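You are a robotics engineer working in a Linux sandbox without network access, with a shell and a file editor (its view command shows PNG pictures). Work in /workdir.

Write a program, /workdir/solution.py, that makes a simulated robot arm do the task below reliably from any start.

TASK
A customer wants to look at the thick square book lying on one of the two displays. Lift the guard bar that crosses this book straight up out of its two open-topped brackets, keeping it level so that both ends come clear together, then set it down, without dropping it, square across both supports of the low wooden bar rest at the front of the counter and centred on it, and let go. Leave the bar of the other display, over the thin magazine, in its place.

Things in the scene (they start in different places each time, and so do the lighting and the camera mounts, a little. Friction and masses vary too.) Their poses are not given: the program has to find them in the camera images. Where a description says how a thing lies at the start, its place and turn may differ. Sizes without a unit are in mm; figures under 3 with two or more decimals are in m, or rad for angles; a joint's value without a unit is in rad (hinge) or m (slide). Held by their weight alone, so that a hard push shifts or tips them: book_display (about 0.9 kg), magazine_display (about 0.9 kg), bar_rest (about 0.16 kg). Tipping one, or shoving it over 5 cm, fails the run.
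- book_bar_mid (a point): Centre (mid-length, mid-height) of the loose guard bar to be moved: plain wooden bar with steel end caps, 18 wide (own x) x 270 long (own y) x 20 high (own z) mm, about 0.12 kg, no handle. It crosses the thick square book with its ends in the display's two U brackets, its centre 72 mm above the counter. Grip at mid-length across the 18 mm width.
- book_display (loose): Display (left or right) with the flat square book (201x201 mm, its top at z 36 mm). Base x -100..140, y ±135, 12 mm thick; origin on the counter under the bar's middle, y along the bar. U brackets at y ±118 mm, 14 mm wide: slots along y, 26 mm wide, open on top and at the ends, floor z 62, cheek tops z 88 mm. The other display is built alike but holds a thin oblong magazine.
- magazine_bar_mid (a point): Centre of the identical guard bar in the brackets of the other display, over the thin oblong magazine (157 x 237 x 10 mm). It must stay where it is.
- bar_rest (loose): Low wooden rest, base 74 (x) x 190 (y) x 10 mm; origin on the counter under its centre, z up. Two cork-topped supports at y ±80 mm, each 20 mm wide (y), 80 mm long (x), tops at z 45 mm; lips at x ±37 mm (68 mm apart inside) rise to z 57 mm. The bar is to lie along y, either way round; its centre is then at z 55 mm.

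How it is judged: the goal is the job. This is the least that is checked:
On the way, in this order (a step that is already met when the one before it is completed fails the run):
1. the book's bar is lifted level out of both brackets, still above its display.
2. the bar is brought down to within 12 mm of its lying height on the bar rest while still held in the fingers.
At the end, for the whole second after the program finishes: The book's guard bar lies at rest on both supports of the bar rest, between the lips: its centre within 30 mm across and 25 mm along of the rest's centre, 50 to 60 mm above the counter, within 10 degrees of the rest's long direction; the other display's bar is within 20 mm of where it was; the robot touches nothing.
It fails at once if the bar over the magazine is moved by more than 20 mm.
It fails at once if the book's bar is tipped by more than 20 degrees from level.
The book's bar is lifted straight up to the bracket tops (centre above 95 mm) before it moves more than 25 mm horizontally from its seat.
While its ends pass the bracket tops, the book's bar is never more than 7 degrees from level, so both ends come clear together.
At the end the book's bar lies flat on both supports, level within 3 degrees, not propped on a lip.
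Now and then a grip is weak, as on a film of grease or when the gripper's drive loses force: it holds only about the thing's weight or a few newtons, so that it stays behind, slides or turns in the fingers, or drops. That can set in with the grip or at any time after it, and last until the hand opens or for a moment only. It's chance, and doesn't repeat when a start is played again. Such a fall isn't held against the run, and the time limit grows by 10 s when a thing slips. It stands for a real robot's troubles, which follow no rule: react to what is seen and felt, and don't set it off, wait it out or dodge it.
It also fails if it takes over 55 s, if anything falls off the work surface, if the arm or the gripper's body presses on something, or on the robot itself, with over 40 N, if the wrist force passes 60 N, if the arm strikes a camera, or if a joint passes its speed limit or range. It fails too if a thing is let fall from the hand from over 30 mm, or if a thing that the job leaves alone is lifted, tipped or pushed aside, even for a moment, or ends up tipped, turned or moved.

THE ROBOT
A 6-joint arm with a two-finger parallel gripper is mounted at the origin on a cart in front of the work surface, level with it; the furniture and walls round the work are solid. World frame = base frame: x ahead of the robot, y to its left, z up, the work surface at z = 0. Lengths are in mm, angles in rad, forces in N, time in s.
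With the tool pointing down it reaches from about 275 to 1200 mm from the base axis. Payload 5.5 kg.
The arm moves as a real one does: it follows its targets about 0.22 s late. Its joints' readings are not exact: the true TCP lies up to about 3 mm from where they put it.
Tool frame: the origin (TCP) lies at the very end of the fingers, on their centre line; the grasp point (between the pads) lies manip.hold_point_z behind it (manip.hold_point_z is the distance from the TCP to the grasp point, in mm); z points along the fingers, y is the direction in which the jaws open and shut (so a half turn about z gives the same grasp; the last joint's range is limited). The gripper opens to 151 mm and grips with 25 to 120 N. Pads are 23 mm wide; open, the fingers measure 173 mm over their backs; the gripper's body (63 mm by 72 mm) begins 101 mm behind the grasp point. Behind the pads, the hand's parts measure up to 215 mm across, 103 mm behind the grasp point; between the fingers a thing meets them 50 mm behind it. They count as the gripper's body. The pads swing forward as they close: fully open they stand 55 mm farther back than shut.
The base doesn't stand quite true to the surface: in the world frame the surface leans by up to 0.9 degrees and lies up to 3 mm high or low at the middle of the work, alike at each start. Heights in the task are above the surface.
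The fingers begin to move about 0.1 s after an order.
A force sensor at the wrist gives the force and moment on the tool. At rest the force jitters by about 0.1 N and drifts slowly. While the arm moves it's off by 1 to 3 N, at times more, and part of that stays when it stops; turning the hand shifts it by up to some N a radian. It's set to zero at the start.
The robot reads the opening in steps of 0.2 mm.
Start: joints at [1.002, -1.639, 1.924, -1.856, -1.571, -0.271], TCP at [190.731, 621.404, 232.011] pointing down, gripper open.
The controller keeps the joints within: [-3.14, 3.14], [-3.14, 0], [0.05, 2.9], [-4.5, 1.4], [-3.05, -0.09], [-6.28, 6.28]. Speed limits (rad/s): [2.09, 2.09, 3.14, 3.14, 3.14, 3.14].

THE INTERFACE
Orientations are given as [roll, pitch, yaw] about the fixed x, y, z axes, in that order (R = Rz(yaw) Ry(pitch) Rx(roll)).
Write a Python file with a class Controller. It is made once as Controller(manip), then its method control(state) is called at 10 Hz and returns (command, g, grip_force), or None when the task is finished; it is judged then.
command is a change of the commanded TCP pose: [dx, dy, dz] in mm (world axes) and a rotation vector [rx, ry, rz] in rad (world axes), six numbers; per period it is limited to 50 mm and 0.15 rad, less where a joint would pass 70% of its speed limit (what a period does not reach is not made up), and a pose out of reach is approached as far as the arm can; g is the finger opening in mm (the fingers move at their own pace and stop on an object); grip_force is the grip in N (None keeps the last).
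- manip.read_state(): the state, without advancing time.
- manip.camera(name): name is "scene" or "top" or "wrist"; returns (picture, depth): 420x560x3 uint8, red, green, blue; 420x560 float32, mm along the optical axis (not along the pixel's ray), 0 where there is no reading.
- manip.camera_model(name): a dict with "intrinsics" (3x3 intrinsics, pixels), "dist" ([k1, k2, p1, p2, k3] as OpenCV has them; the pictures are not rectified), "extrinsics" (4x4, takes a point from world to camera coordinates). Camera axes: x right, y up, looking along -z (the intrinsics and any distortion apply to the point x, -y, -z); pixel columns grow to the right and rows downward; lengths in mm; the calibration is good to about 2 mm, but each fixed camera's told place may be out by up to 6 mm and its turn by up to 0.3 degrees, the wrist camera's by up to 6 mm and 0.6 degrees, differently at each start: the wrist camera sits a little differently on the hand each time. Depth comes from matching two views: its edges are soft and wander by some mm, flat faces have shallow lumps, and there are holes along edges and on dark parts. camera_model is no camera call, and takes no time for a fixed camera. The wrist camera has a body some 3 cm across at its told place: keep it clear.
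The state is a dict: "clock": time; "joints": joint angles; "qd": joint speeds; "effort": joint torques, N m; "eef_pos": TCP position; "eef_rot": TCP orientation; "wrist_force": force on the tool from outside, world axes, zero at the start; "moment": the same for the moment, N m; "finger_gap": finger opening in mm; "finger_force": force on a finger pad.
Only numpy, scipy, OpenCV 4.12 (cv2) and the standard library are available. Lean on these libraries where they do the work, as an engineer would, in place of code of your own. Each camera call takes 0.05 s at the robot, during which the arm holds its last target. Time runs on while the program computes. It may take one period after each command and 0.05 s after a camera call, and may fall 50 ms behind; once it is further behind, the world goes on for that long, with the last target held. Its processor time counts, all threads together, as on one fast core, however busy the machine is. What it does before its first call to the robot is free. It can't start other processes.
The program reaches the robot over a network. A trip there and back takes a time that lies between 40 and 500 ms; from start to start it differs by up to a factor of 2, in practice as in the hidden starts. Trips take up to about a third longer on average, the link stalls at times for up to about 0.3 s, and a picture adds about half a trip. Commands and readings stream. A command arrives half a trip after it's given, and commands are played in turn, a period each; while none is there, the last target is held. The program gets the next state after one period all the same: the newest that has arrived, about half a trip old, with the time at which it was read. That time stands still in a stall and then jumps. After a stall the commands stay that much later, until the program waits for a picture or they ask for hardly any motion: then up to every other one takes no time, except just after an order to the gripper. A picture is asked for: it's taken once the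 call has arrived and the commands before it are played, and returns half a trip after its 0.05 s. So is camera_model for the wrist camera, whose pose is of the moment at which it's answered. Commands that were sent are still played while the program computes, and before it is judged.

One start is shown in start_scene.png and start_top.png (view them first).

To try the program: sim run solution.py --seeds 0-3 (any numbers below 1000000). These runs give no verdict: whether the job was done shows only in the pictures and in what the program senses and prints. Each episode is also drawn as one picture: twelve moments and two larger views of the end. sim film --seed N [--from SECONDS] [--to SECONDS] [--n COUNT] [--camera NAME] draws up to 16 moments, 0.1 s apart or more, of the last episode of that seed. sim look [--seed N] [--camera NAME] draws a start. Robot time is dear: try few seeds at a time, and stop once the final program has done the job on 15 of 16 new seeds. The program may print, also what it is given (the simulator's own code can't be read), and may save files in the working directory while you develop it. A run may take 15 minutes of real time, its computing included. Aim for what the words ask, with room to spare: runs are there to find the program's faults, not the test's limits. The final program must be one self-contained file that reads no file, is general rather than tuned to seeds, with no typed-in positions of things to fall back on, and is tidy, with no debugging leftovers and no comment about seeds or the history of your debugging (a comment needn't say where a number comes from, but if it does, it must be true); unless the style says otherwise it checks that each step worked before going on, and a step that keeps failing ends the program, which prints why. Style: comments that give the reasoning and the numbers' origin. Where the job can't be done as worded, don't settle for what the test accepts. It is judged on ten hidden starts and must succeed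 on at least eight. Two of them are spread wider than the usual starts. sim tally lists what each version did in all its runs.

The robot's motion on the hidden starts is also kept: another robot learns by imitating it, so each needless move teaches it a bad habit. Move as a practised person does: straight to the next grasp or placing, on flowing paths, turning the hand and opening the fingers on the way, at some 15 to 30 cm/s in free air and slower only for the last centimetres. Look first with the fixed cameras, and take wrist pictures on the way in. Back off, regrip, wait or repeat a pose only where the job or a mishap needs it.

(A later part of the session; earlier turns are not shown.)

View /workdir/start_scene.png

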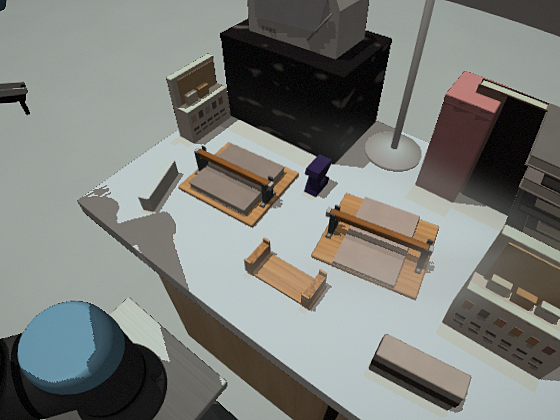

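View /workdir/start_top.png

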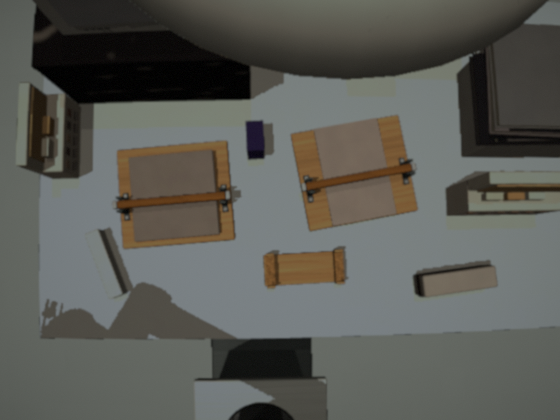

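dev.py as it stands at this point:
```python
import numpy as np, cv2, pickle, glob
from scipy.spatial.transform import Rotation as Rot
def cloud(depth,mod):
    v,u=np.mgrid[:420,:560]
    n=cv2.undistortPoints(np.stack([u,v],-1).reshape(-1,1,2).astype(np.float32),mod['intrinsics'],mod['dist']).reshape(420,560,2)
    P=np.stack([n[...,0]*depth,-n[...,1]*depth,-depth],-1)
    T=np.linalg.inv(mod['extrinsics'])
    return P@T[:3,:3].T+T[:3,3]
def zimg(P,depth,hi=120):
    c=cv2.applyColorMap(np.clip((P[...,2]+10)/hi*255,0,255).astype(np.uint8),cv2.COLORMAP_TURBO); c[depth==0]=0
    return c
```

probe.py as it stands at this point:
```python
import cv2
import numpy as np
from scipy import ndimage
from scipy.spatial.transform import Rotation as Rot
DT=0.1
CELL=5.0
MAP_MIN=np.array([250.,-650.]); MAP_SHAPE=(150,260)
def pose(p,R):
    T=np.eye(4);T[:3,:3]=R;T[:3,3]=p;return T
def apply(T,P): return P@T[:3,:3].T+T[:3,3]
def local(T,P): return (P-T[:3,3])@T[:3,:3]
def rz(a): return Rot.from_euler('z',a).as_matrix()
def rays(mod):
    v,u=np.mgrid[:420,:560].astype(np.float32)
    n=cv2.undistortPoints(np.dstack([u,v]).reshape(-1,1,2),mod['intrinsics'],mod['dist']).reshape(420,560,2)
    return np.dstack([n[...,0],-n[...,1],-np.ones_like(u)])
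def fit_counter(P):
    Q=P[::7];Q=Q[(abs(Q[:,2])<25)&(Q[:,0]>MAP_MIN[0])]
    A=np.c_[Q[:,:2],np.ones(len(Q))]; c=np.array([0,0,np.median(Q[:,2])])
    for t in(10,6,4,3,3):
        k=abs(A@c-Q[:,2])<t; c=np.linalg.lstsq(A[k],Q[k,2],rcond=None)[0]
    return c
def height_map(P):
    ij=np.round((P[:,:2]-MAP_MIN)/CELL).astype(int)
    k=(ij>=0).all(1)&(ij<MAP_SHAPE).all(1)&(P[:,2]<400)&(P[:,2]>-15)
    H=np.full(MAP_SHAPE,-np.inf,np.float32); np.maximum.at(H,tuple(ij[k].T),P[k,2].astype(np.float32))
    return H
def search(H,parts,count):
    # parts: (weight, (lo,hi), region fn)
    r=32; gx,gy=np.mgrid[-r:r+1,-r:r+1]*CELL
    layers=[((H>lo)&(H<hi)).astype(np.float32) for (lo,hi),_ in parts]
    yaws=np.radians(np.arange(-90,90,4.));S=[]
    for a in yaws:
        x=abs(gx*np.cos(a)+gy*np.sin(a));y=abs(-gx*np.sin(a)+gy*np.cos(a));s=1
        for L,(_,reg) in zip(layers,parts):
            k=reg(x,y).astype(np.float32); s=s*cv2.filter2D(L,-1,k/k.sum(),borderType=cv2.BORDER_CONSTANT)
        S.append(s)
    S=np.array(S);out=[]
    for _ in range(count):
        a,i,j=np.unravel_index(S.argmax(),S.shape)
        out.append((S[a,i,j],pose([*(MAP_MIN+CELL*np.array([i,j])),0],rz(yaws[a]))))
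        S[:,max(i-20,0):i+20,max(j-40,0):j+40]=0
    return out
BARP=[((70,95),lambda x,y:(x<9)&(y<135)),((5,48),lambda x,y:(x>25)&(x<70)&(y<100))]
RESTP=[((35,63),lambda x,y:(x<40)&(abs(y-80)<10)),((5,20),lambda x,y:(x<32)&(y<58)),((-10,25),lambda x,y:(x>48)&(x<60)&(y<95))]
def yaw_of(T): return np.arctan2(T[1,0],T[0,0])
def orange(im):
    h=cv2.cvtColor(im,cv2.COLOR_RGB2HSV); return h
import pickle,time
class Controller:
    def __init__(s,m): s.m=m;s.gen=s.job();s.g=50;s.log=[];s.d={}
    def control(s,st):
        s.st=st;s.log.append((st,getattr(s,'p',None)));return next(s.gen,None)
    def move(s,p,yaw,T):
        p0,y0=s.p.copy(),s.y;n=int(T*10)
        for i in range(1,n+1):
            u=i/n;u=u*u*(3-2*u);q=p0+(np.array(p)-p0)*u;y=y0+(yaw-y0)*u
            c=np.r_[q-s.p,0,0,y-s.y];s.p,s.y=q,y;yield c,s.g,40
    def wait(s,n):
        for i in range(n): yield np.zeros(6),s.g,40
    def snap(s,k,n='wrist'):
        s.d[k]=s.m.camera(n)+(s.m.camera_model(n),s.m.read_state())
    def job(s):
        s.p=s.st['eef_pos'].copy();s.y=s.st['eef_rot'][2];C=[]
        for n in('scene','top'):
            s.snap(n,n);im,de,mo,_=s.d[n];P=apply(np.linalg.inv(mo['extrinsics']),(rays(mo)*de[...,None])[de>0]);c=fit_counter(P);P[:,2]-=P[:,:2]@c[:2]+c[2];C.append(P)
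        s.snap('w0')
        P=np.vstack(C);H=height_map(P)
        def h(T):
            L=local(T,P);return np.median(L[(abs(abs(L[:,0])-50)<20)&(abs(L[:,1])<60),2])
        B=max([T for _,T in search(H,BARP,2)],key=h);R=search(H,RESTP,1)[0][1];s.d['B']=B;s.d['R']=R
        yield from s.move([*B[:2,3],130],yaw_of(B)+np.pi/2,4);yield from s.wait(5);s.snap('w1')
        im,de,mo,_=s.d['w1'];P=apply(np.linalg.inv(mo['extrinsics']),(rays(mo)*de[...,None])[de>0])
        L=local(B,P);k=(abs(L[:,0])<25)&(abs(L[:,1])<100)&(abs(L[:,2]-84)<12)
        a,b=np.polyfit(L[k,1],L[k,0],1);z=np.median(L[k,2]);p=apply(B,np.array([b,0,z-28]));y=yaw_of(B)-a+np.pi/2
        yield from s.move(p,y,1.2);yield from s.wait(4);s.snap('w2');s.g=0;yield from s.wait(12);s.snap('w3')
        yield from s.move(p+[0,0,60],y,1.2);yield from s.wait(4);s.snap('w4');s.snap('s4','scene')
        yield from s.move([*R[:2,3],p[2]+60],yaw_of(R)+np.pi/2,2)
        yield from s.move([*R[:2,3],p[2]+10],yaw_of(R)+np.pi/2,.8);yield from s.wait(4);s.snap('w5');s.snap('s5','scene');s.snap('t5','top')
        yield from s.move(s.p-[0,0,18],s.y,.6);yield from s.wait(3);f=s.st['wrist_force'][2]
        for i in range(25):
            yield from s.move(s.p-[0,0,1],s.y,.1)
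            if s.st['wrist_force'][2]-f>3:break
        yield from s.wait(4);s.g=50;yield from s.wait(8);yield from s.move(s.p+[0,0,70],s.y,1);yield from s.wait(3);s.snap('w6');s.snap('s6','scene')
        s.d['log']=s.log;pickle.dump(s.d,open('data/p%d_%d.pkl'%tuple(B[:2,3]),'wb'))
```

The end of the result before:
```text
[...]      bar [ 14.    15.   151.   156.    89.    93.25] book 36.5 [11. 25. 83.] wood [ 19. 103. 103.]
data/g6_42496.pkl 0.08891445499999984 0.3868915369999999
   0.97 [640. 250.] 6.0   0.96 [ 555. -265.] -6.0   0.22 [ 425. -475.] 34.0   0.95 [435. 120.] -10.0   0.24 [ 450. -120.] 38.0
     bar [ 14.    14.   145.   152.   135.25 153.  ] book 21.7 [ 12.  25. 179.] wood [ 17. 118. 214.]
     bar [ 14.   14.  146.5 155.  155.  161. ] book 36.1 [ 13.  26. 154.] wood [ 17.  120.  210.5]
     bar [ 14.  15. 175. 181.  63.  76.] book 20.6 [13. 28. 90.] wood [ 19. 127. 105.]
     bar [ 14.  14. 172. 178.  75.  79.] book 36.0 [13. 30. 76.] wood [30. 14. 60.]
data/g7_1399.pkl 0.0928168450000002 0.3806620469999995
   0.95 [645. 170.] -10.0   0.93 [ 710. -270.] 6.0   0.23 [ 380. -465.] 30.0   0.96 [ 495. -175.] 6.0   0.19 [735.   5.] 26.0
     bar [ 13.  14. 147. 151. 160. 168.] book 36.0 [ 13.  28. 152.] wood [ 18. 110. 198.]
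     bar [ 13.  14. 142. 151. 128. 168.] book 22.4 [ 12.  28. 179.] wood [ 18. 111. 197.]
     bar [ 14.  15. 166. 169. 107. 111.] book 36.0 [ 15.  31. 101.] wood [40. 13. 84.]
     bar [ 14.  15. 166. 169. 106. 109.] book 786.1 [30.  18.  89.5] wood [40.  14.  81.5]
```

```bash
cd /workdir; sed -i 's/P=np.vstack(C);H=/P=np.vstack(C);P=P[P[:,2]<400];H=/' probe.py; sim run probe.py --seeds 0-2; ls data pics
cat > v3.py <<'E'
from dev import *
import sys
fs=sorted(glob.glob('data/p*'))
rows=[]
for f in fs[:2]:
    d=pickle.load(open(f,'rb'))
    ks=['w1','w3','w5','w6']
    rows.append(np.hstack([d[k][0][...,::-1] for k in ks]));rows.append(np.hstack([zimg(cloud(*d[k][1:3]),d[k][1],150) for k in ks]))
cv2.imwrite('v0.png',np.vstack(rows))
cv2.imwrite('v1.png',np.hstack([d[k][0][...,::-1] for k in('s4','s5','t5','s6')]))
np.set_printoptions(suppress=True,precision=2,linewidth=200)
for st,p in d['log'][1:]: print('%.2f'%st['clock'],p,st['eef_pos']-p,st['wrist_force'],st['moment'],'%.1f %.1f'%(st['finger_gap'],st['finger_force']))
E
python3 v3.py
```

View /workdir/v0.png

View /workdir/v1.png

```text
seed 0: ran (20.52 s, 0.46 s of it while the program computed)
  peaks (forces smoothed over 0.04 s; joint_speed as a share of its limit): {'wrist_N': 44.95, 'joint_speed': 0.26}
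seed 1: ran (20.17 s, 0.42 s of it while the program computed)
  peaks (forces smoothed over 0.04 s; joint_speed as a share of its limit): {'wrist_N': 41.86, 'joint_speed': 0.34}
seed 2: ran (20.35 s, 0.38 s of it while the program computed)
  peaks (forces smoothed over 0.04 s; joint_speed as a share of its limit): {'wrist_N': 47.41, 'joint_speed': 0.29}
seed 0 drawn, picture: /workdir/pics/film_11_0.png
seed 1 drawn, picture: /workdir/pics/film_11_1.png
seed 2 drawn, picture: /workdir/pics/film_11_2.png
3 run
data:
g0_55205.pkl
g1_35930.pkl
g2_81424.pkl
g3_14664.pkl
g4_50662.pkl
g5_87120.pkl
g6_42496.pkl
g7_1399.pkl
p610_230.pkl
p635_265.pkl
p675_-160.pkl

pics:
film_11_0.png
film_11_1.png
film_11_2.png
0.87 [191.54 620.74 231.82] [-0.8   0.66  0.2 ] [-0.01 -0.1   0.  ] [-0.    0.01 -0.02] 150.7 0.0
0.97 [193.94 618.82 231.26] [-3.02  2.46  0.73] [-0.22  0.11  0.23] [ 0.02  0.02 -0.01] 145.5 0.0
1.07 [197.85 615.69 230.37] [-6.16  4.95  1.43] [-0.17 -0.11  0.34] [0.03 0.03 0.01] 133.1 0.0
1.17 [203.16 611.42 229.15] [-9.61  7.73  2.23] [-0.43 -0.06  0.2 ] [0.05 0.04 0.01] 117.3 0.0
1.27 [209.81 606.09 227.62] [-13.09  10.54   3.03] [-0.74 -0.02  0.01] [ 0.03  0.04 -0.01] 98.3 0.0
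1.37 [217.71 599.75 225.81] [-16.45  13.27   3.81] [-0.41 -0.09 -0.85] [0.05 0.05 0.  ] 79.1 0.0
1.46 [226.78 592.48 223.73] [-20.16  16.3    4.68] [ 0.12  0.42 -0.89] [ 0.03  0.05 -0.01] 64.5 0.0
1.57 [236.93 584.33 221.39] [-22.6   18.3    5.24] [-0.61  0.52 -0.03] [ 0.04  0.04 -0.  ] 50.3 0.0
1.67 [248.08 575.39 218.84] [-25.38  20.58   5.89] [-0.79  0.34 -0.36] [0.01 0.03 0.  ] 49.9 0.0
1.77 [260.14 565.71 216.07] [-27.94  22.7    6.49] [ 0.09 -0.36 -0.36] [0.02 0.03 0.  ] 49.9 0.0
1.87 [273.04 555.37 213.1 ] [-30.27  24.65   7.05] [-0.07 -0.17  0.01] [ 0.02  0.05 -0.01] 49.9 0.0
1.97 [286.69 544.42 209.97] [-32.39  26.42   7.54] [-0.14  0.56  0.17] [ 0.01  0.02 -0.  ] 49.9 0.0
2.07 [301.   532.94 206.68] [-34.32  28.02   7.98] [ 0.34 -0.24 -0.59] [ 0.03  0.03 -0.01] 49.9 0.0
2.17 [315.9  520.98 203.26] [-36.03  29.46   8.39] [-0.48  0.46  0.12] [ 0.01  0.03 -0.01] 49.9 0.0
2.27 [331.3  508.63 199.73] [-37.52  30.73   8.74] [ 0.51 -0.11 -0.2 ] [ 0.01  0.01 -0.01] 49.9 0.0
2.37 [347.11 495.95 196.1 ] [-38.81  31.82   9.03] [-0.59  0.52  0.17] [0.02 0.01 0.  ] 49.9 0.0
2.47 [363.26 482.99 192.39] [-39.89  32.74   9.27] [-0.35 -0.28 -0.3 ] [ 0.02  0.02 -0.01] 49.9 0.0
2.57 [379.65 469.84 188.63] [-40.76  33.5    9.48] [-0.18 -0.1   0.62] [ 0.02  0.02 -0.02] 49.9 0.0
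2.67 [396.22 456.55 184.82] [-41.42  34.08   9.64] [-0.88  0.17 -0.54] [0.01 0.   0.01] 49.9 0.0
2.77 [412.86 443.2  181.  ] [-41.87  34.48   9.75] [-0.18  1.   -1.05] [ 0.02  0.   -0.  ] 49.9 0.0
2.87 [429.51 429.85 177.18] [-42.12  34.7    9.8 ] [-0.55  0.31  0.14] [0.   0.02 0.  ] 49.9 0.0
2.97 [446.07 416.56 173.38] [-42.15  34.76   9.81] [ 0.15 -0.48  0.63] [ 0.01 -0.   -0.02] 49.9 0.0
3.07 [462.47 403.41 169.61] [-41.99  34.62   9.77] [-0.44  0.16 -0.05] [ 0.02 -0.01 -0.01] 49.9 0.0
3.17 [478.61 390.45 165.91] [-41.61  34.32   9.68] [ 0.38 -0.1   0.15] [ 0.02 -0.01 -0.01] 49.9 0.0
3.27 [494.43 377.77 162.27] [-41.01  33.83   9.56] [-0.28 -0.34 -0.38] [-0.01 -0.01 -0.01] 49.9 0.0
3.37 [509.83 365.42 158.74] [-40.2   33.16   9.37] [-0.26 -0.7   0.24] [-0.   -0.01 -0.01] 49.9 0.0
3.47 [524.72 353.47 155.32] [-39.19  32.3    9.13] [-0.84  0.15  0.26] [ 0.   -0.01 -0.  ] 49.9 0.0
3.57 [539.04 341.98 152.03] [-37.95  31.28   8.87] [0.07 0.5  0.26] [ 0.01 -0.03  0.  ] 49.9 0.0
3.67 [552.68 331.03 148.9 ] [-36.52  30.08   8.5 ] [-0.11 -1.18  0.39] [ 0.01 -0.03 -0.  ] 49.9 0.0
3.77 [565.58 320.69 145.94] [-34.86  28.7    8.12] [-0.59  0.61 -0.09] [-0.   -0.02  0.01] 49.9 0.0
3.87 [577.65 311.01 143.17] [-33.    27.14   7.71] [-0.1  -0.21  0.71] [-0.01 -0.02  0.01] 49.9 0.0
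3.97 [588.8  302.07 140.61] [-30.91  25.4    7.3 ] [ 0.49  0.3  -0.1 ] [-0.01 -0.02 -0.  ] 49.9 0.0
4.07 [598.94 293.92 138.28] [-28.61  23.48   6.72] [ 1.1  -0.47 -0.78] [-0.01 -0.03 -0.  ] 49.9 0.0
4.17 [608.01 286.65 136.2 ] [-26.11  21.41   6.11] [-1.33  0.31  0.17] [-0.01 -0.04 -0.01] 49.9 0.0
4.27 [615.91 280.31 134.38] [-23.38  19.14   5.47] [ 0.76  0.05 -0.13] [-0.   -0.04 -0.  ] 49.9 0.0
4.37 [622.56 274.98 132.86] [-20.43  16.71   4.77] [-0.62 -0.01 -0.08] [-0.01 -0.04 -0.01] 49.9 0.0
4.47 [627.88 270.71 131.64] [-17.27  14.11   4.04] [-0.23  0.45  0.16] [-0.02 -0.04 -0.  ] 49.9 0.0
4.57 [631.78 267.58 130.74] [-13.91  11.34   3.23] [ 0.7   0.15 -0.2 ] [-0.04 -0.05  0.  ] 49.9 0.0
4.67 [634.18 265.66 130.19] [-10.32   8.41   2.39] [ 0.46 -0.1   0.46] [-0.01 -0.05 -0.01] 49.9 0.0
4.77 [635. 265. 130.] [-6.52  5.31  1.51] [ 0.57 -0.03 -0.02] [-0.03 -0.03  0.02] 49.9 0.0
4.87 [635. 265. 130.] [-3.33  2.72  0.76] [ 0.32 -0.21 -0.07] [-0.03 -0.06  0.01] 49.9 0.0
4.97 [635. 265. 130.] [-1.53  1.22  0.34] [-0.08 -0.33 -0.09] [-0.01 -0.04 -0.01] 49.9 0.0
5.07 [635. 265. 130.] [-0.66  0.53  0.14] [-0.06 -0.12 -0.22] [ 0.   -0.03  0.  ] 49.9 0.0
5.17 [635. 265. 130.] [-0.27  0.21  0.06] [-0.02 -0.15 -0.14] [ 0.01 -0.01 -0.01] 49.9 0.0
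5.27 [635. 265. 130.] [-0.12  0.1   0.03] [ 0.05 -0.1  -0.05] [0.02 0.   0.01] 49.9 0.0
5.53 [635.02 265.   128.59] [-0.02  0.01  1.42] [-0.17 -0.    0.12] [-0.   -0.01 -0.  ] 49.9 0.0
5.63 [635.08 264.99 124.7 ] [-0.04  0.03  5.05] [-0.21 -0.02  0.26] [ 0.01  0.01 -0.01] 49.9 0.0
5.73 [635.16 264.97 118.81] [-0.04  0.04  9.68] [ 0.14 -0.31  0.46] [ 0.01 -0.    0.01] 49.9 0.0
5.83 [635.27 264.95 111.44] [-0.07  0.06 14.13] [0.08 0.1  0.49] [0.02 0.   0.  ] 49.9 0.0
5.93 [635.4  264.93 103.07] [-0.1   0.07 17.76] [-0.29 -0.75 -0.03] [ 0.01 -0.01 -0.02] 49.9 0.0
6.03 [635.53 264.91  94.2 ] [-0.14  0.08 20.32] [-0.44  0.28  0.81] [ 0.01 -0.   -0.01] 49.9 0.0
6.13 [635.66 264.88  85.33] [-0.16  0.08 21.69] [-0.08 -0.23  0.15] [ 0.01 -0.01 -0.  ] 49.9 0.0
6.23 [635.78 264.86  76.96] [-0.16  0.08 21.83] [ 0.01 -0.19  0.13] [ 0.   -0.   -0.01] 49.9 0.0
6.33 [635.89 264.84  69.59] [-0.17  0.08 20.67] [ 0.06  0.21 -0.22] [ 0.01  0.01 -0.01] 49.9 0.0
6.43 [635.97 264.83  63.7 ] [-0.17  0.07 18.27] [ 0.27 -0.07 -0.28] [0.02 0.02 0.  ] 49.9 0.0
6.53 [636.03 264.82  59.81] [-0.15  0.06 14.6 ] [ 1.02 -0.37 -0.15] [ 0.01 -0.01  0.  ] 49.9 0.0
6.63 [636.05 264.81  58.4 ] [-0.14  0.02  9.64] [-0.37 -0.44 -0.34] [ 0.01 -0.01  0.  ] 49.9 0.0
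6.73 [636.05 264.81  58.4 ] [-0.13 -0.    4.98] [ 0.59  0.08 -0.56] [ 0. -0.  0.] 49.9 0.0
6.83 [636.05 264.81  58.4 ] [-0.11 -0.01  2.25] [ 0.28 -0.07 -0.02] [ 0.01 -0.01  0.  ] 49.9 0.0
6.93 [636.05 264.81  58.4 ] [-0.07 -0.01  0.96] [ 0.08 -0.05  0.13] [0.   0.01 0.  ] 49.9 0.0
7.03 [636.05 264.81  58.4 ] [-0.04 -0.    0.39] [-0.04  0.02  0.06] [ 0.   -0.    0.01] 49.9 0.0
7.30 [636.05 264.81  58.4 ] [0.01 0.01 0.05] [-0.08 -0.07  0.14] [ 0.03 -0.    0.  ] 49.9 0.0
7.40 [636.05 264.81  58.4 ] [0.01 0.   0.02] [-0.15 -0.07  0.05] [ 0.01 -0.02  0.01] 42.4 0.0
7.50 [636.05 264.81  58.4 ] [-0. -0.  0.] [-0.15 -0.08  0.13] [ 0.03  0.01 -0.  ] 26.3 0.0
7.60 [636.05 264.81  58.4 ] [0.39 0.07 0.4 ] [0.71 0.09 3.47] [ 0.09 -0.3  -0.01] 16.3 40.7
7.70 [636.05 264.81  58.4 ] [0.37 0.05 0.36] [0.31 0.08 3.6 ] [-0.01 -0.08  0.01] 16.1 40.6
7.80 [636.05 264.81  58.4 ] [0.38 0.05 0.36] [ 0.25 -0.07  3.65] [-0.01 -0.07  0.  ] 16.1 40.6
7.90 [636.05 264.81  58.4 ] [0.38 0.06 0.36] [0.15 0.   3.55] [ 0.   -0.08  0.  ] 16.1 40.6
8.00 [636.05 264.81  58.4 ] [0.37 0.05 0.35] [ 0.35 -0.09  3.6 ] [-0.01 -0.09 -0.  ] 16.1 40.6
8.10 [636.05 264.81  58.4 ] [0.38 0.05 0.36] [ 0.28 -0.11  3.73] [ 0.   -0.07 -0.  ] 16.1 40.6
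8.20 [636.05 264.81  58.4 ] [0.38 0.05 0.37] [0.34 0.01 3.7 ] [-0.   -0.08  0.01] 16.1 40.6
8.30 [636.05 264.81  58.4 ] [0.39 0.05 0.37] [0.26 0.01 3.69] [ 0.   -0.07 -0.  ] 16.1 40.6
8.40 [636.05 264.81  58.4 ] [0.39 0.04 0.36] [ 0.29 -0.02  3.62] [ 0.   -0.08  0.01] 16.1 40.6
8.67 [636.05 264.81  59.58] [ 0.37  0.06 -0.81] [ 0.36 -0.05  3.53] [ 0.   -0.09  0.01] 16.1 40.6
8.77 [636.05 264.81  62.84] [ 0.22  0.03 -3.99] [ 0.33 -0.04 -0.6 ] [ 0.03 -0.1  -0.01] 16.1 40.0
8.87 [636.05 264.81  67.77] [-0.2  -0.03 -8.21] [ 0.04 -0.05 -1.6 ] [ 0.   -0.    0.01] 16.1 39.8
8.97 [636.05 264.81  73.95] [ -0.23  -0.04 -11.97] [-0.08 -0.1  -2.13] [ 0.02  0.01 -0.01] 16.1 39.8
9.07 [636.05 264.81  80.97] [ -0.22  -0.03 -15.04] [ 0.12 -0.31 -1.91] [ 0.02 -0.01  0.  ] 16.1 39.8
9.17 [636.05 264.81  88.4 ] [ -0.18  -0.03 -17.2 ] [ 0.18 -0.67 -2.16] [ 0.02  0.   -0.01] 16.1 39.8
9.27 [636.05 264.81  95.83] [ -0.14  -0.01 -18.35] [ 0.2  -0.2  -2.14] [ 0.02 -0.01  0.01] 16.1 39.8
9.37 [636.05 264.81 102.84] [ -0.09  -0.01 -18.46] [ 0.09  0.21 -1.57] [ 0.02 -0.01 -0.  ] 16.1 39.8
9.46 [636.05 264.81 109.02] [ -0.05  -0.01 -18.1 ] [ 0.49 -0.05 -1.32] [ 0.02 -0.01  0.  ] 16.1 39.8
9.57 [636.05 264.81 113.95] [ -0.03  -0.   -15.5 ] [ 0.61 -0.22 -1.63] [ 0.02 -0.01  0.01] 16.1 39.8
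9.67 [636.05 264.81 117.22] [ -0.03   0.   -12.42] [ 0.28  0.15 -1.36] [ 0.02 -0.    0.  ] 16.1 39.8
9.77 [636.05 264.81 118.4 ] [-0.    0.01 -8.25] [ 0.06 -0.28 -1.62] [0.02 0.02 0.01] 16.1 39.8
9.87 [636.05 264.81 118.4 ] [ 0.01  0.01 -4.34] [-0.02  0.03 -1.5 ] [0.01 0.01 0.  ] 16.1 39.8
9.97 [636.05 264.81 118.4 ] [-0.02  0.   -2.04] [-0.04 -0.33 -1.14] [ 0.01 -0.    0.  ] 16.1 39.8
10.06 [636.05 264.81 118.4 ] [-0.06 -0.   -1.02] [ 0.07 -0.11 -1.25] [0.01 0.01 0.  ] 16.1 39.8
10.17 [636.05 264.81 118.4 ] [-0.09 -0.01 -0.49] [ 0.05 -0.1  -1.61] [0.04 0.01 0.01] 16.1 39.8
10.55 [634.59 262.17 118.4 ] [ 1.33  2.61 -0.16] [ 0.12  0.09 -1.82] [0.03 0.01 0.  ] 16.1 39.8
10.65 [630.42 254.6  118.4 ] [ 5.21  9.66 -0.14] [ 0.51  0.44 -1.86] [ 0.1  -0.05  0.  ] 16.1 39.8
10.75 [623.84 242.65 118.4 ] [10.43 19.1  -0.14] [ 0.68  0.85 -1.71] [ 0.15 -0.06 -0.  ] 16.1 39.8
10.85 [615.14 226.87 118.4 ] [15.96 29.03 -0.1 ] [ 0.29  0.47 -1.29] [ 0.17 -0.09 -0.01] 16.1 39.8
10.95 [604.64 207.81 118.4 ] [21.18 38.32 -0.09] [ 0.69  0.54 -1.29] [ 0.17 -0.07 -0.01] 16.1 39.8
11.05 [592.62 186.01 118.4 ] [25.94 46.54  0.03] [ 0.32  1.22 -0.51] [ 0.17 -0.07  0.01] 16.1 39.8
11.15 [579.41 162.03 118.4 ] [30.01 53.46  0.16] [ 0.07  1.09 -1.54] [ 0.13 -0.08  0.01] 16.1 39.8
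11.25 [565.28 136.4  118.4 ] [33.35 59.01  0.28] [-0.29  0.28 -1.6 ] [ 0.11 -0.05  0.  ] 16.1 39.8
11.35 [550.55 109.68 118.4 ] [35.9  63.17  0.39] [-0.69  0.09 -2.28] [ 0.09 -0.05 -0.  ] 16.1 39.8
11.45 [535.53  82.41 118.4 ] [37.72 65.94  0.5 ] [ 0.6   0.57 -0.65] [ 0.06 -0.04 -0.01] 16.1 39.8
11.55 [520.5   55.14 118.4 ] [38.71 67.32  0.58] [ 0.5   0.01 -1.04] [ 0.05 -0.01  0.01] 16.1 39.8
11.65 [505.77  28.41 118.4 ] [38.91 67.38  0.62] [ 0.22 -0.2  -1.98] [ 0.03 -0.01 -0.01] 16.1 39.8
11.75 [491.65   2.79 118.4 ] [38.28 66.08  0.61] [ 0.57  0.46 -1.06] [ 0.01 -0.01 -0.01] 16.1 39.8
11.85 [478.43 -21.2  118.4 ] [36.85 63.45  0.57] [ 0.56 -1.4  -0.71] [-0.01  0.01 -0.01] 16.1 39.8
11.94 [466.41 -43.   118.4 ] [35.78 61.62  0.5 ] [ 0.67 -0.57 -0.65] [-0.01  0.01  0.  ] 16.1 39.8
12.05 [455.91 -62.06 118.4 ] [31.56 54.24  0.38] [-0.11 -0.47 -1.34] [-0.06  0.02  0.  ] 16.1 39.8
12.15 [447.21 -77.84 118.4 ] [27.71 47.62  0.28] [ 0.38  0.09 -2.08] [-0.07  0.04 -0.01] 16.1 39.8
12.25 [440.63 -89.79 118.4 ] [23.1  39.61  0.23] [ 0.64 -1.04 -1.9 ] [-0.09  0.06  0.01] 16.1 39.8
12.35 [436.46 -97.36 118.4 ] [17.59 30.26  0.1 ] [-0.37 -0.48 -1.18] [-0.13  0.07  0.01] 16.1 39.8
12.45 [ 435.  -100.   118.4] [11.33 19.47  0.01] [-0.18 -0.85 -1.31] [-0.13  0.08  0.  ] 16.1 39.8
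12.55 [ 435.   -100.    116.25] [ 5.87 10.06  2.1 ] [-0.19 -1.31 -1.74] [-0.14  0.09 -0.01] 16.1 39.8
12.65 [ 435.   -100.    110.59] [2.72 4.6  7.33] [-0.25 -0.7  -0.92] [-0.07  0.06  0.01] 16.1 39.8
12.75 [ 435.   -100.    102.58] [ 1.21  1.98 13.42] [ 0.29 -0.13 -0.84] [-0.04  0.02  0.01] 16.1 39.8
12.85 [ 435.  -100.    93.4] [ 0.56  0.8  18.37] [ 0.01  0.55 -0.57] [ 0.01 -0.   -0.  ] 16.1 39.8
12.95 [ 435.   -100.     84.22] [ 0.29  0.31 21.17] [ 0.25 -0.46 -0.97] [ 0.01 -0.    0.01] 16.1 39.8
13.05 [ 435.   -100.     76.21] [ 0.16  0.1  21.29] [ 0.23  0.26 -1.09] [ 0.01 -0.01  0.  ] 16.1 39.8
13.15 [ 435.   -100.     70.55] [ 0.08  0.04 18.56] [ 0.59 -0.15 -1.28] [0.02 0.   0.02] 16.1 39.8
13.25 [ 435.  -100.    68.4] [-0.01  0.05 12.88] [ 0.11  0.67 -1.52] [ 0.02 -0.01 -0.  ] 16.1 39.8
13.35 [ 435.  -100.    68.4] [-0.11  0.1   6.76] [ 0.16  0.01 -2.56] [ 0.04 -0.01  0.01] 16.1 39.8
13.45 [ 435.  -100.    68.4] [-0.18  0.15  3.01] [-0.26 -0.08 -1.85] [ 0.02 -0.01 -0.01] 16.1 39.8
13.55 [ 435.  -100.    68.4] [-0.16  0.12  1.26] [-0.12  0.06 -1.75] [ 0.02 -0.02 -0.01] 16.1 39.8
13.65 [ 435.  -100.    68.4] [-0.14  0.11  0.45] [ 0.21  0.   -1.51] [ 0.02 -0.01 -0.01] 16.1 39.8
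14.15 [ 435.   -100.     67.06] [-0.1   0.09  1.22] [ 0.22  0.02 -1.61] [ 0.03 -0.02  0.01] 16.1 39.8
14.25 [ 435.   -100.     63.73] [-0.09  0.07  4.29] [ 0.2   0.05 -1.44] [ 0.04 -0.   -0.  ] 16.1 39.8
14.35 [ 435.  -100.    59.4] [-0.04  0.04  7.5 ] [ 0.02 -0.1  -1.3 ] [ 0.03 -0.02 -0.01] 16.1 39.8
14.45 [ 435.   -100.     55.06] [-0.05  0.05  9.37] [ 0.01 -0.05 -1.27] [ 0.03 -0.01 -0.01] 16.1 39.8
14.55 [ 435.   -100.     51.73] [-0.05  0.05  9.32] [-0.33  0.05 -1.7 ] [ 0.02 -0.03 -0.  ] 16.1 39.8
14.65 [ 435.  -100.    50.4] [-0.09  0.07  6.9 ] [-0.02  0.22 -1.33] [ 0.03 -0.02 -0.01] 16.1 39.8
14.75 [ 435.  -100.    50.4] [-0.13  0.1   3.7 ] [ 0.18 -0.06 -1.52] [ 0.04 -0.01  0.  ] 16.1 39.8
14.85 [ 435.  -100.    50.4] [-0.16  0.11  1.67] [-0.02  0.   -1.92] [ 0.03 -0.01  0.  ] 16.1 39.8
14.95 [ 435.  -100.    50.4] [-0.15  0.11  0.65] [-0.09 -0.1  -1.55] [ 0.02 -0.02 -0.01] 16.1 39.8
15.05 [ 435.  -100.    49.4] [-0.13  0.1   1.2 ] [ 0.01  0.09 -1.43] [ 0.03 -0.02 -0.01] 16.1 39.8
15.15 [ 435.  -100.    48.4] [-0.1   0.09  1.83] [-0.1   0.15 -1.24] [ 0.01 -0.01 -0.  ] 16.1 39.8
15.25 [ 435.  -100.    47.4] [-0.09  0.07  2.19] [-0.18  0.11 -1.54] [ 0.03 -0.01 -0.  ] 16.1 39.8
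15.35 [ 435.  -100.    46.4] [-0.1   0.08  2.34] [-0.13  0.18 -1.37] [0.03 0.   0.01] 16.1 39.8
15.45 [ 435.  -100.    45.4] [-0.1   0.08  2.41] [ 0.09 -0.08 -1.14] [ 0.03 -0.01 -0.  ] 16.1 39.8
15.55 [ 435.  -100.    44.4] [-0.1   0.09  2.44] [-0.03  0.11 -1.27] [ 0.02 -0.02  0.  ] 16.1 39.8
15.65 [ 435.  -100.    43.4] [-0.11  0.08  2.45] [ 0.11  0.11 -1.4 ] [ 0.03 -0.01 -0.01] 16.1 39.8
15.75 [ 435.  -100.    42.4] [-0.11  0.09  2.45] [-0.12  0.11 -1.36] [ 0.03 -0.02 -0.  ] 16.1 39.8
15.85 [ 435.  -100.    41.4] [-0.11  0.09  2.45] [-0.13  0.18 -1.29] [ 0.02 -0.01  0.01] 16.1 39.8
15.95 [ 435.  -100.    40.4] [-0.11  0.08  2.46] [ 0.24  0.01 -1.28] [ 0.03 -0.02 -0.01] 16.1 39.8
16.05 [ 435.  -100.    39.4] [-0.12  0.1   2.45] [-0.04  0.01 -1.29] [ 0.02 -0.03  0.01] 16.1 39.8
16.15 [ 435.  -100.    38.4] [-0.11  0.09  2.45] [-0.11 -0.11 -1.54] [ 0.02 -0.   -0.01] 16.1 39.8
16.25 [ 435.  -100.    37.4] [0.01 0.01 2.61] [-3.84  2.64 13.35] [ 1.14  1.5  -0.01] 16.3 42.0
16.35 [ 435.  -100.    37.4] [ 0.73 -0.48  2.42] [-6.78  5.23 28.62] [ 2.1   2.78 -0.01] 16.3 44.2
16.45 [ 435.  -100.    37.4] [ 1.32 -0.86  2.29] [-9.23  6.95 38.28] [ 2.74  3.63 -0.02] 16.3 45.6
16.55 [ 435.  -100.    37.4] [ 1.62 -1.08  2.23] [-10.08   7.57  42.78] [ 3.03  3.99 -0.02] 16.3 46.2
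16.65 [ 435.  -100.    37.4] [ 1.79 -1.19  2.21] [-10.69   8.02  44.71] [ 3.15  4.16 -0.04] 16.3 46.5
16.75 [ 435.  -100.    37.4] [ 1.84 -1.22  2.21] [-10.87   8.12  45.48] [ 3.19  4.21 -0.02] 16.3 46.6
16.85 [ 435.  -100.    37.4] [ 0.96 -0.65  1.14] [-0.2  -0.03 -0.47] [ 0.07  0.06 -0.  ] 24.0 0.0
16.95 [ 435.  -100.    37.4] [ 0.06 -0.04  0.12] [ 0.01 -0.14  0.1 ] [ 0.04 -0.    0.  ] 39.9 0.0
17.05 [ 435.  -100.    37.4] [ 0.02 -0.    0.03] [ 0.05 -0.16  0.03] [ 0.01 -0.01 -0.01] 49.9 0.0
17.15 [ 435.  -100.    37.4] [0.01 0.01 0.01] [0.   0.02 0.08] [ 0.03 -0.   -0.01] 49.9 0.0
17.25 [ 435.  -100.    37.4] [0.01 0.   0.  ] [ 0.09 -0.1  -0.02] [ 0.01 -0.01 -0.  ] 49.9 0.0
17.35 [ 435.  -100.    37.4] [0.01 0.   0.01] [ 0.11 -0.05  0.06] [ 0.01 -0.01  0.01] 49.9 0.0
17.45 [ 435.  -100.    37.4] [ 0.01 -0.    0.01] [ 0.06 -0.11  0.01] [ 0.02 -0.02  0.01] 49.9 0.0
17.55 [ 435.   -100.     39.36] [ 0.01 -0.   -1.95] [ 0.01 -0.1  -0.04] [ 0.02 -0.02  0.  ] 49.9 0.0
17.65 [ 435.   -100.     44.68] [-0.07  0.06 -6.91] [ 0.1  -0.24 -0.16] [ 0.01 -0.01 -0.01] 49.9 0.0
17.75 [ 435.   -100.     52.52] [ -0.09   0.06 -12.99] [-0.18 -0.24 -1.06] [ 0.01 -0.01 -0.01] 49.9 0.0
17.85 [ 435.   -100.     62.04] [ -0.08   0.05 -18.53] [-0.12  0.14 -0.2 ] [ 0.01 -0.    0.01] 49.9 0.0
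17.95 [ 435.  -100.    72.4] [ -0.04   0.02 -22.65] [-0.08 -0.09 -0.42] [ 0.03 -0.01 -0.01] 49.9 0.0
18.05 [ 435.   -100.     82.76] [  0.05  -0.04 -24.88] [ 0.27 -0.31  0.22] [ 0.02 -0.02  0.  ] 49.9 0.0
18.15 [ 435.   -100.     92.28] [  0.13  -0.09 -25.08] [ 0.35 -0.12 -0.65] [ 0.01 -0.02  0.  ] 49.9 0.0
18.25 [ 435.   -100.    100.12] [  0.19  -0.14 -23.17] [0.35 0.22 0.21] [ 0.02 -0.01 -0.  ] 49.9 0.0
18.35 [ 435.   -100.    105.44] [  0.22  -0.16 -19.11] [ 0.61 -0.26  0.25] [ 0.01 -0.01  0.  ] 49.9 0.0
18.45 [ 435.  -100.   107.4] [  0.24  -0.17 -12.89] [0.26 0.52 0.32] [ 0.02 -0.01 -0.  ] 49.9 0.0
18.55 [ 435.  -100.   107.4] [ 0.23 -0.15 -6.74] [ 0.01  0.46 -0.27] [ 0.01 -0.01  0.01] 49.9 0.0
18.65 [ 435.  -100.   107.4] [ 0.19 -0.12 -3.06] [ 0.14 -0.05  0.33] [ 0.02 -0.   -0.  ] 49.9 0.0
18.75 [ 435.  -100.   107.4] [ 0.11 -0.06 -1.31] [0.12 0.07 0.09] [0.03 0.   0.  ] 49.9 0.0
```

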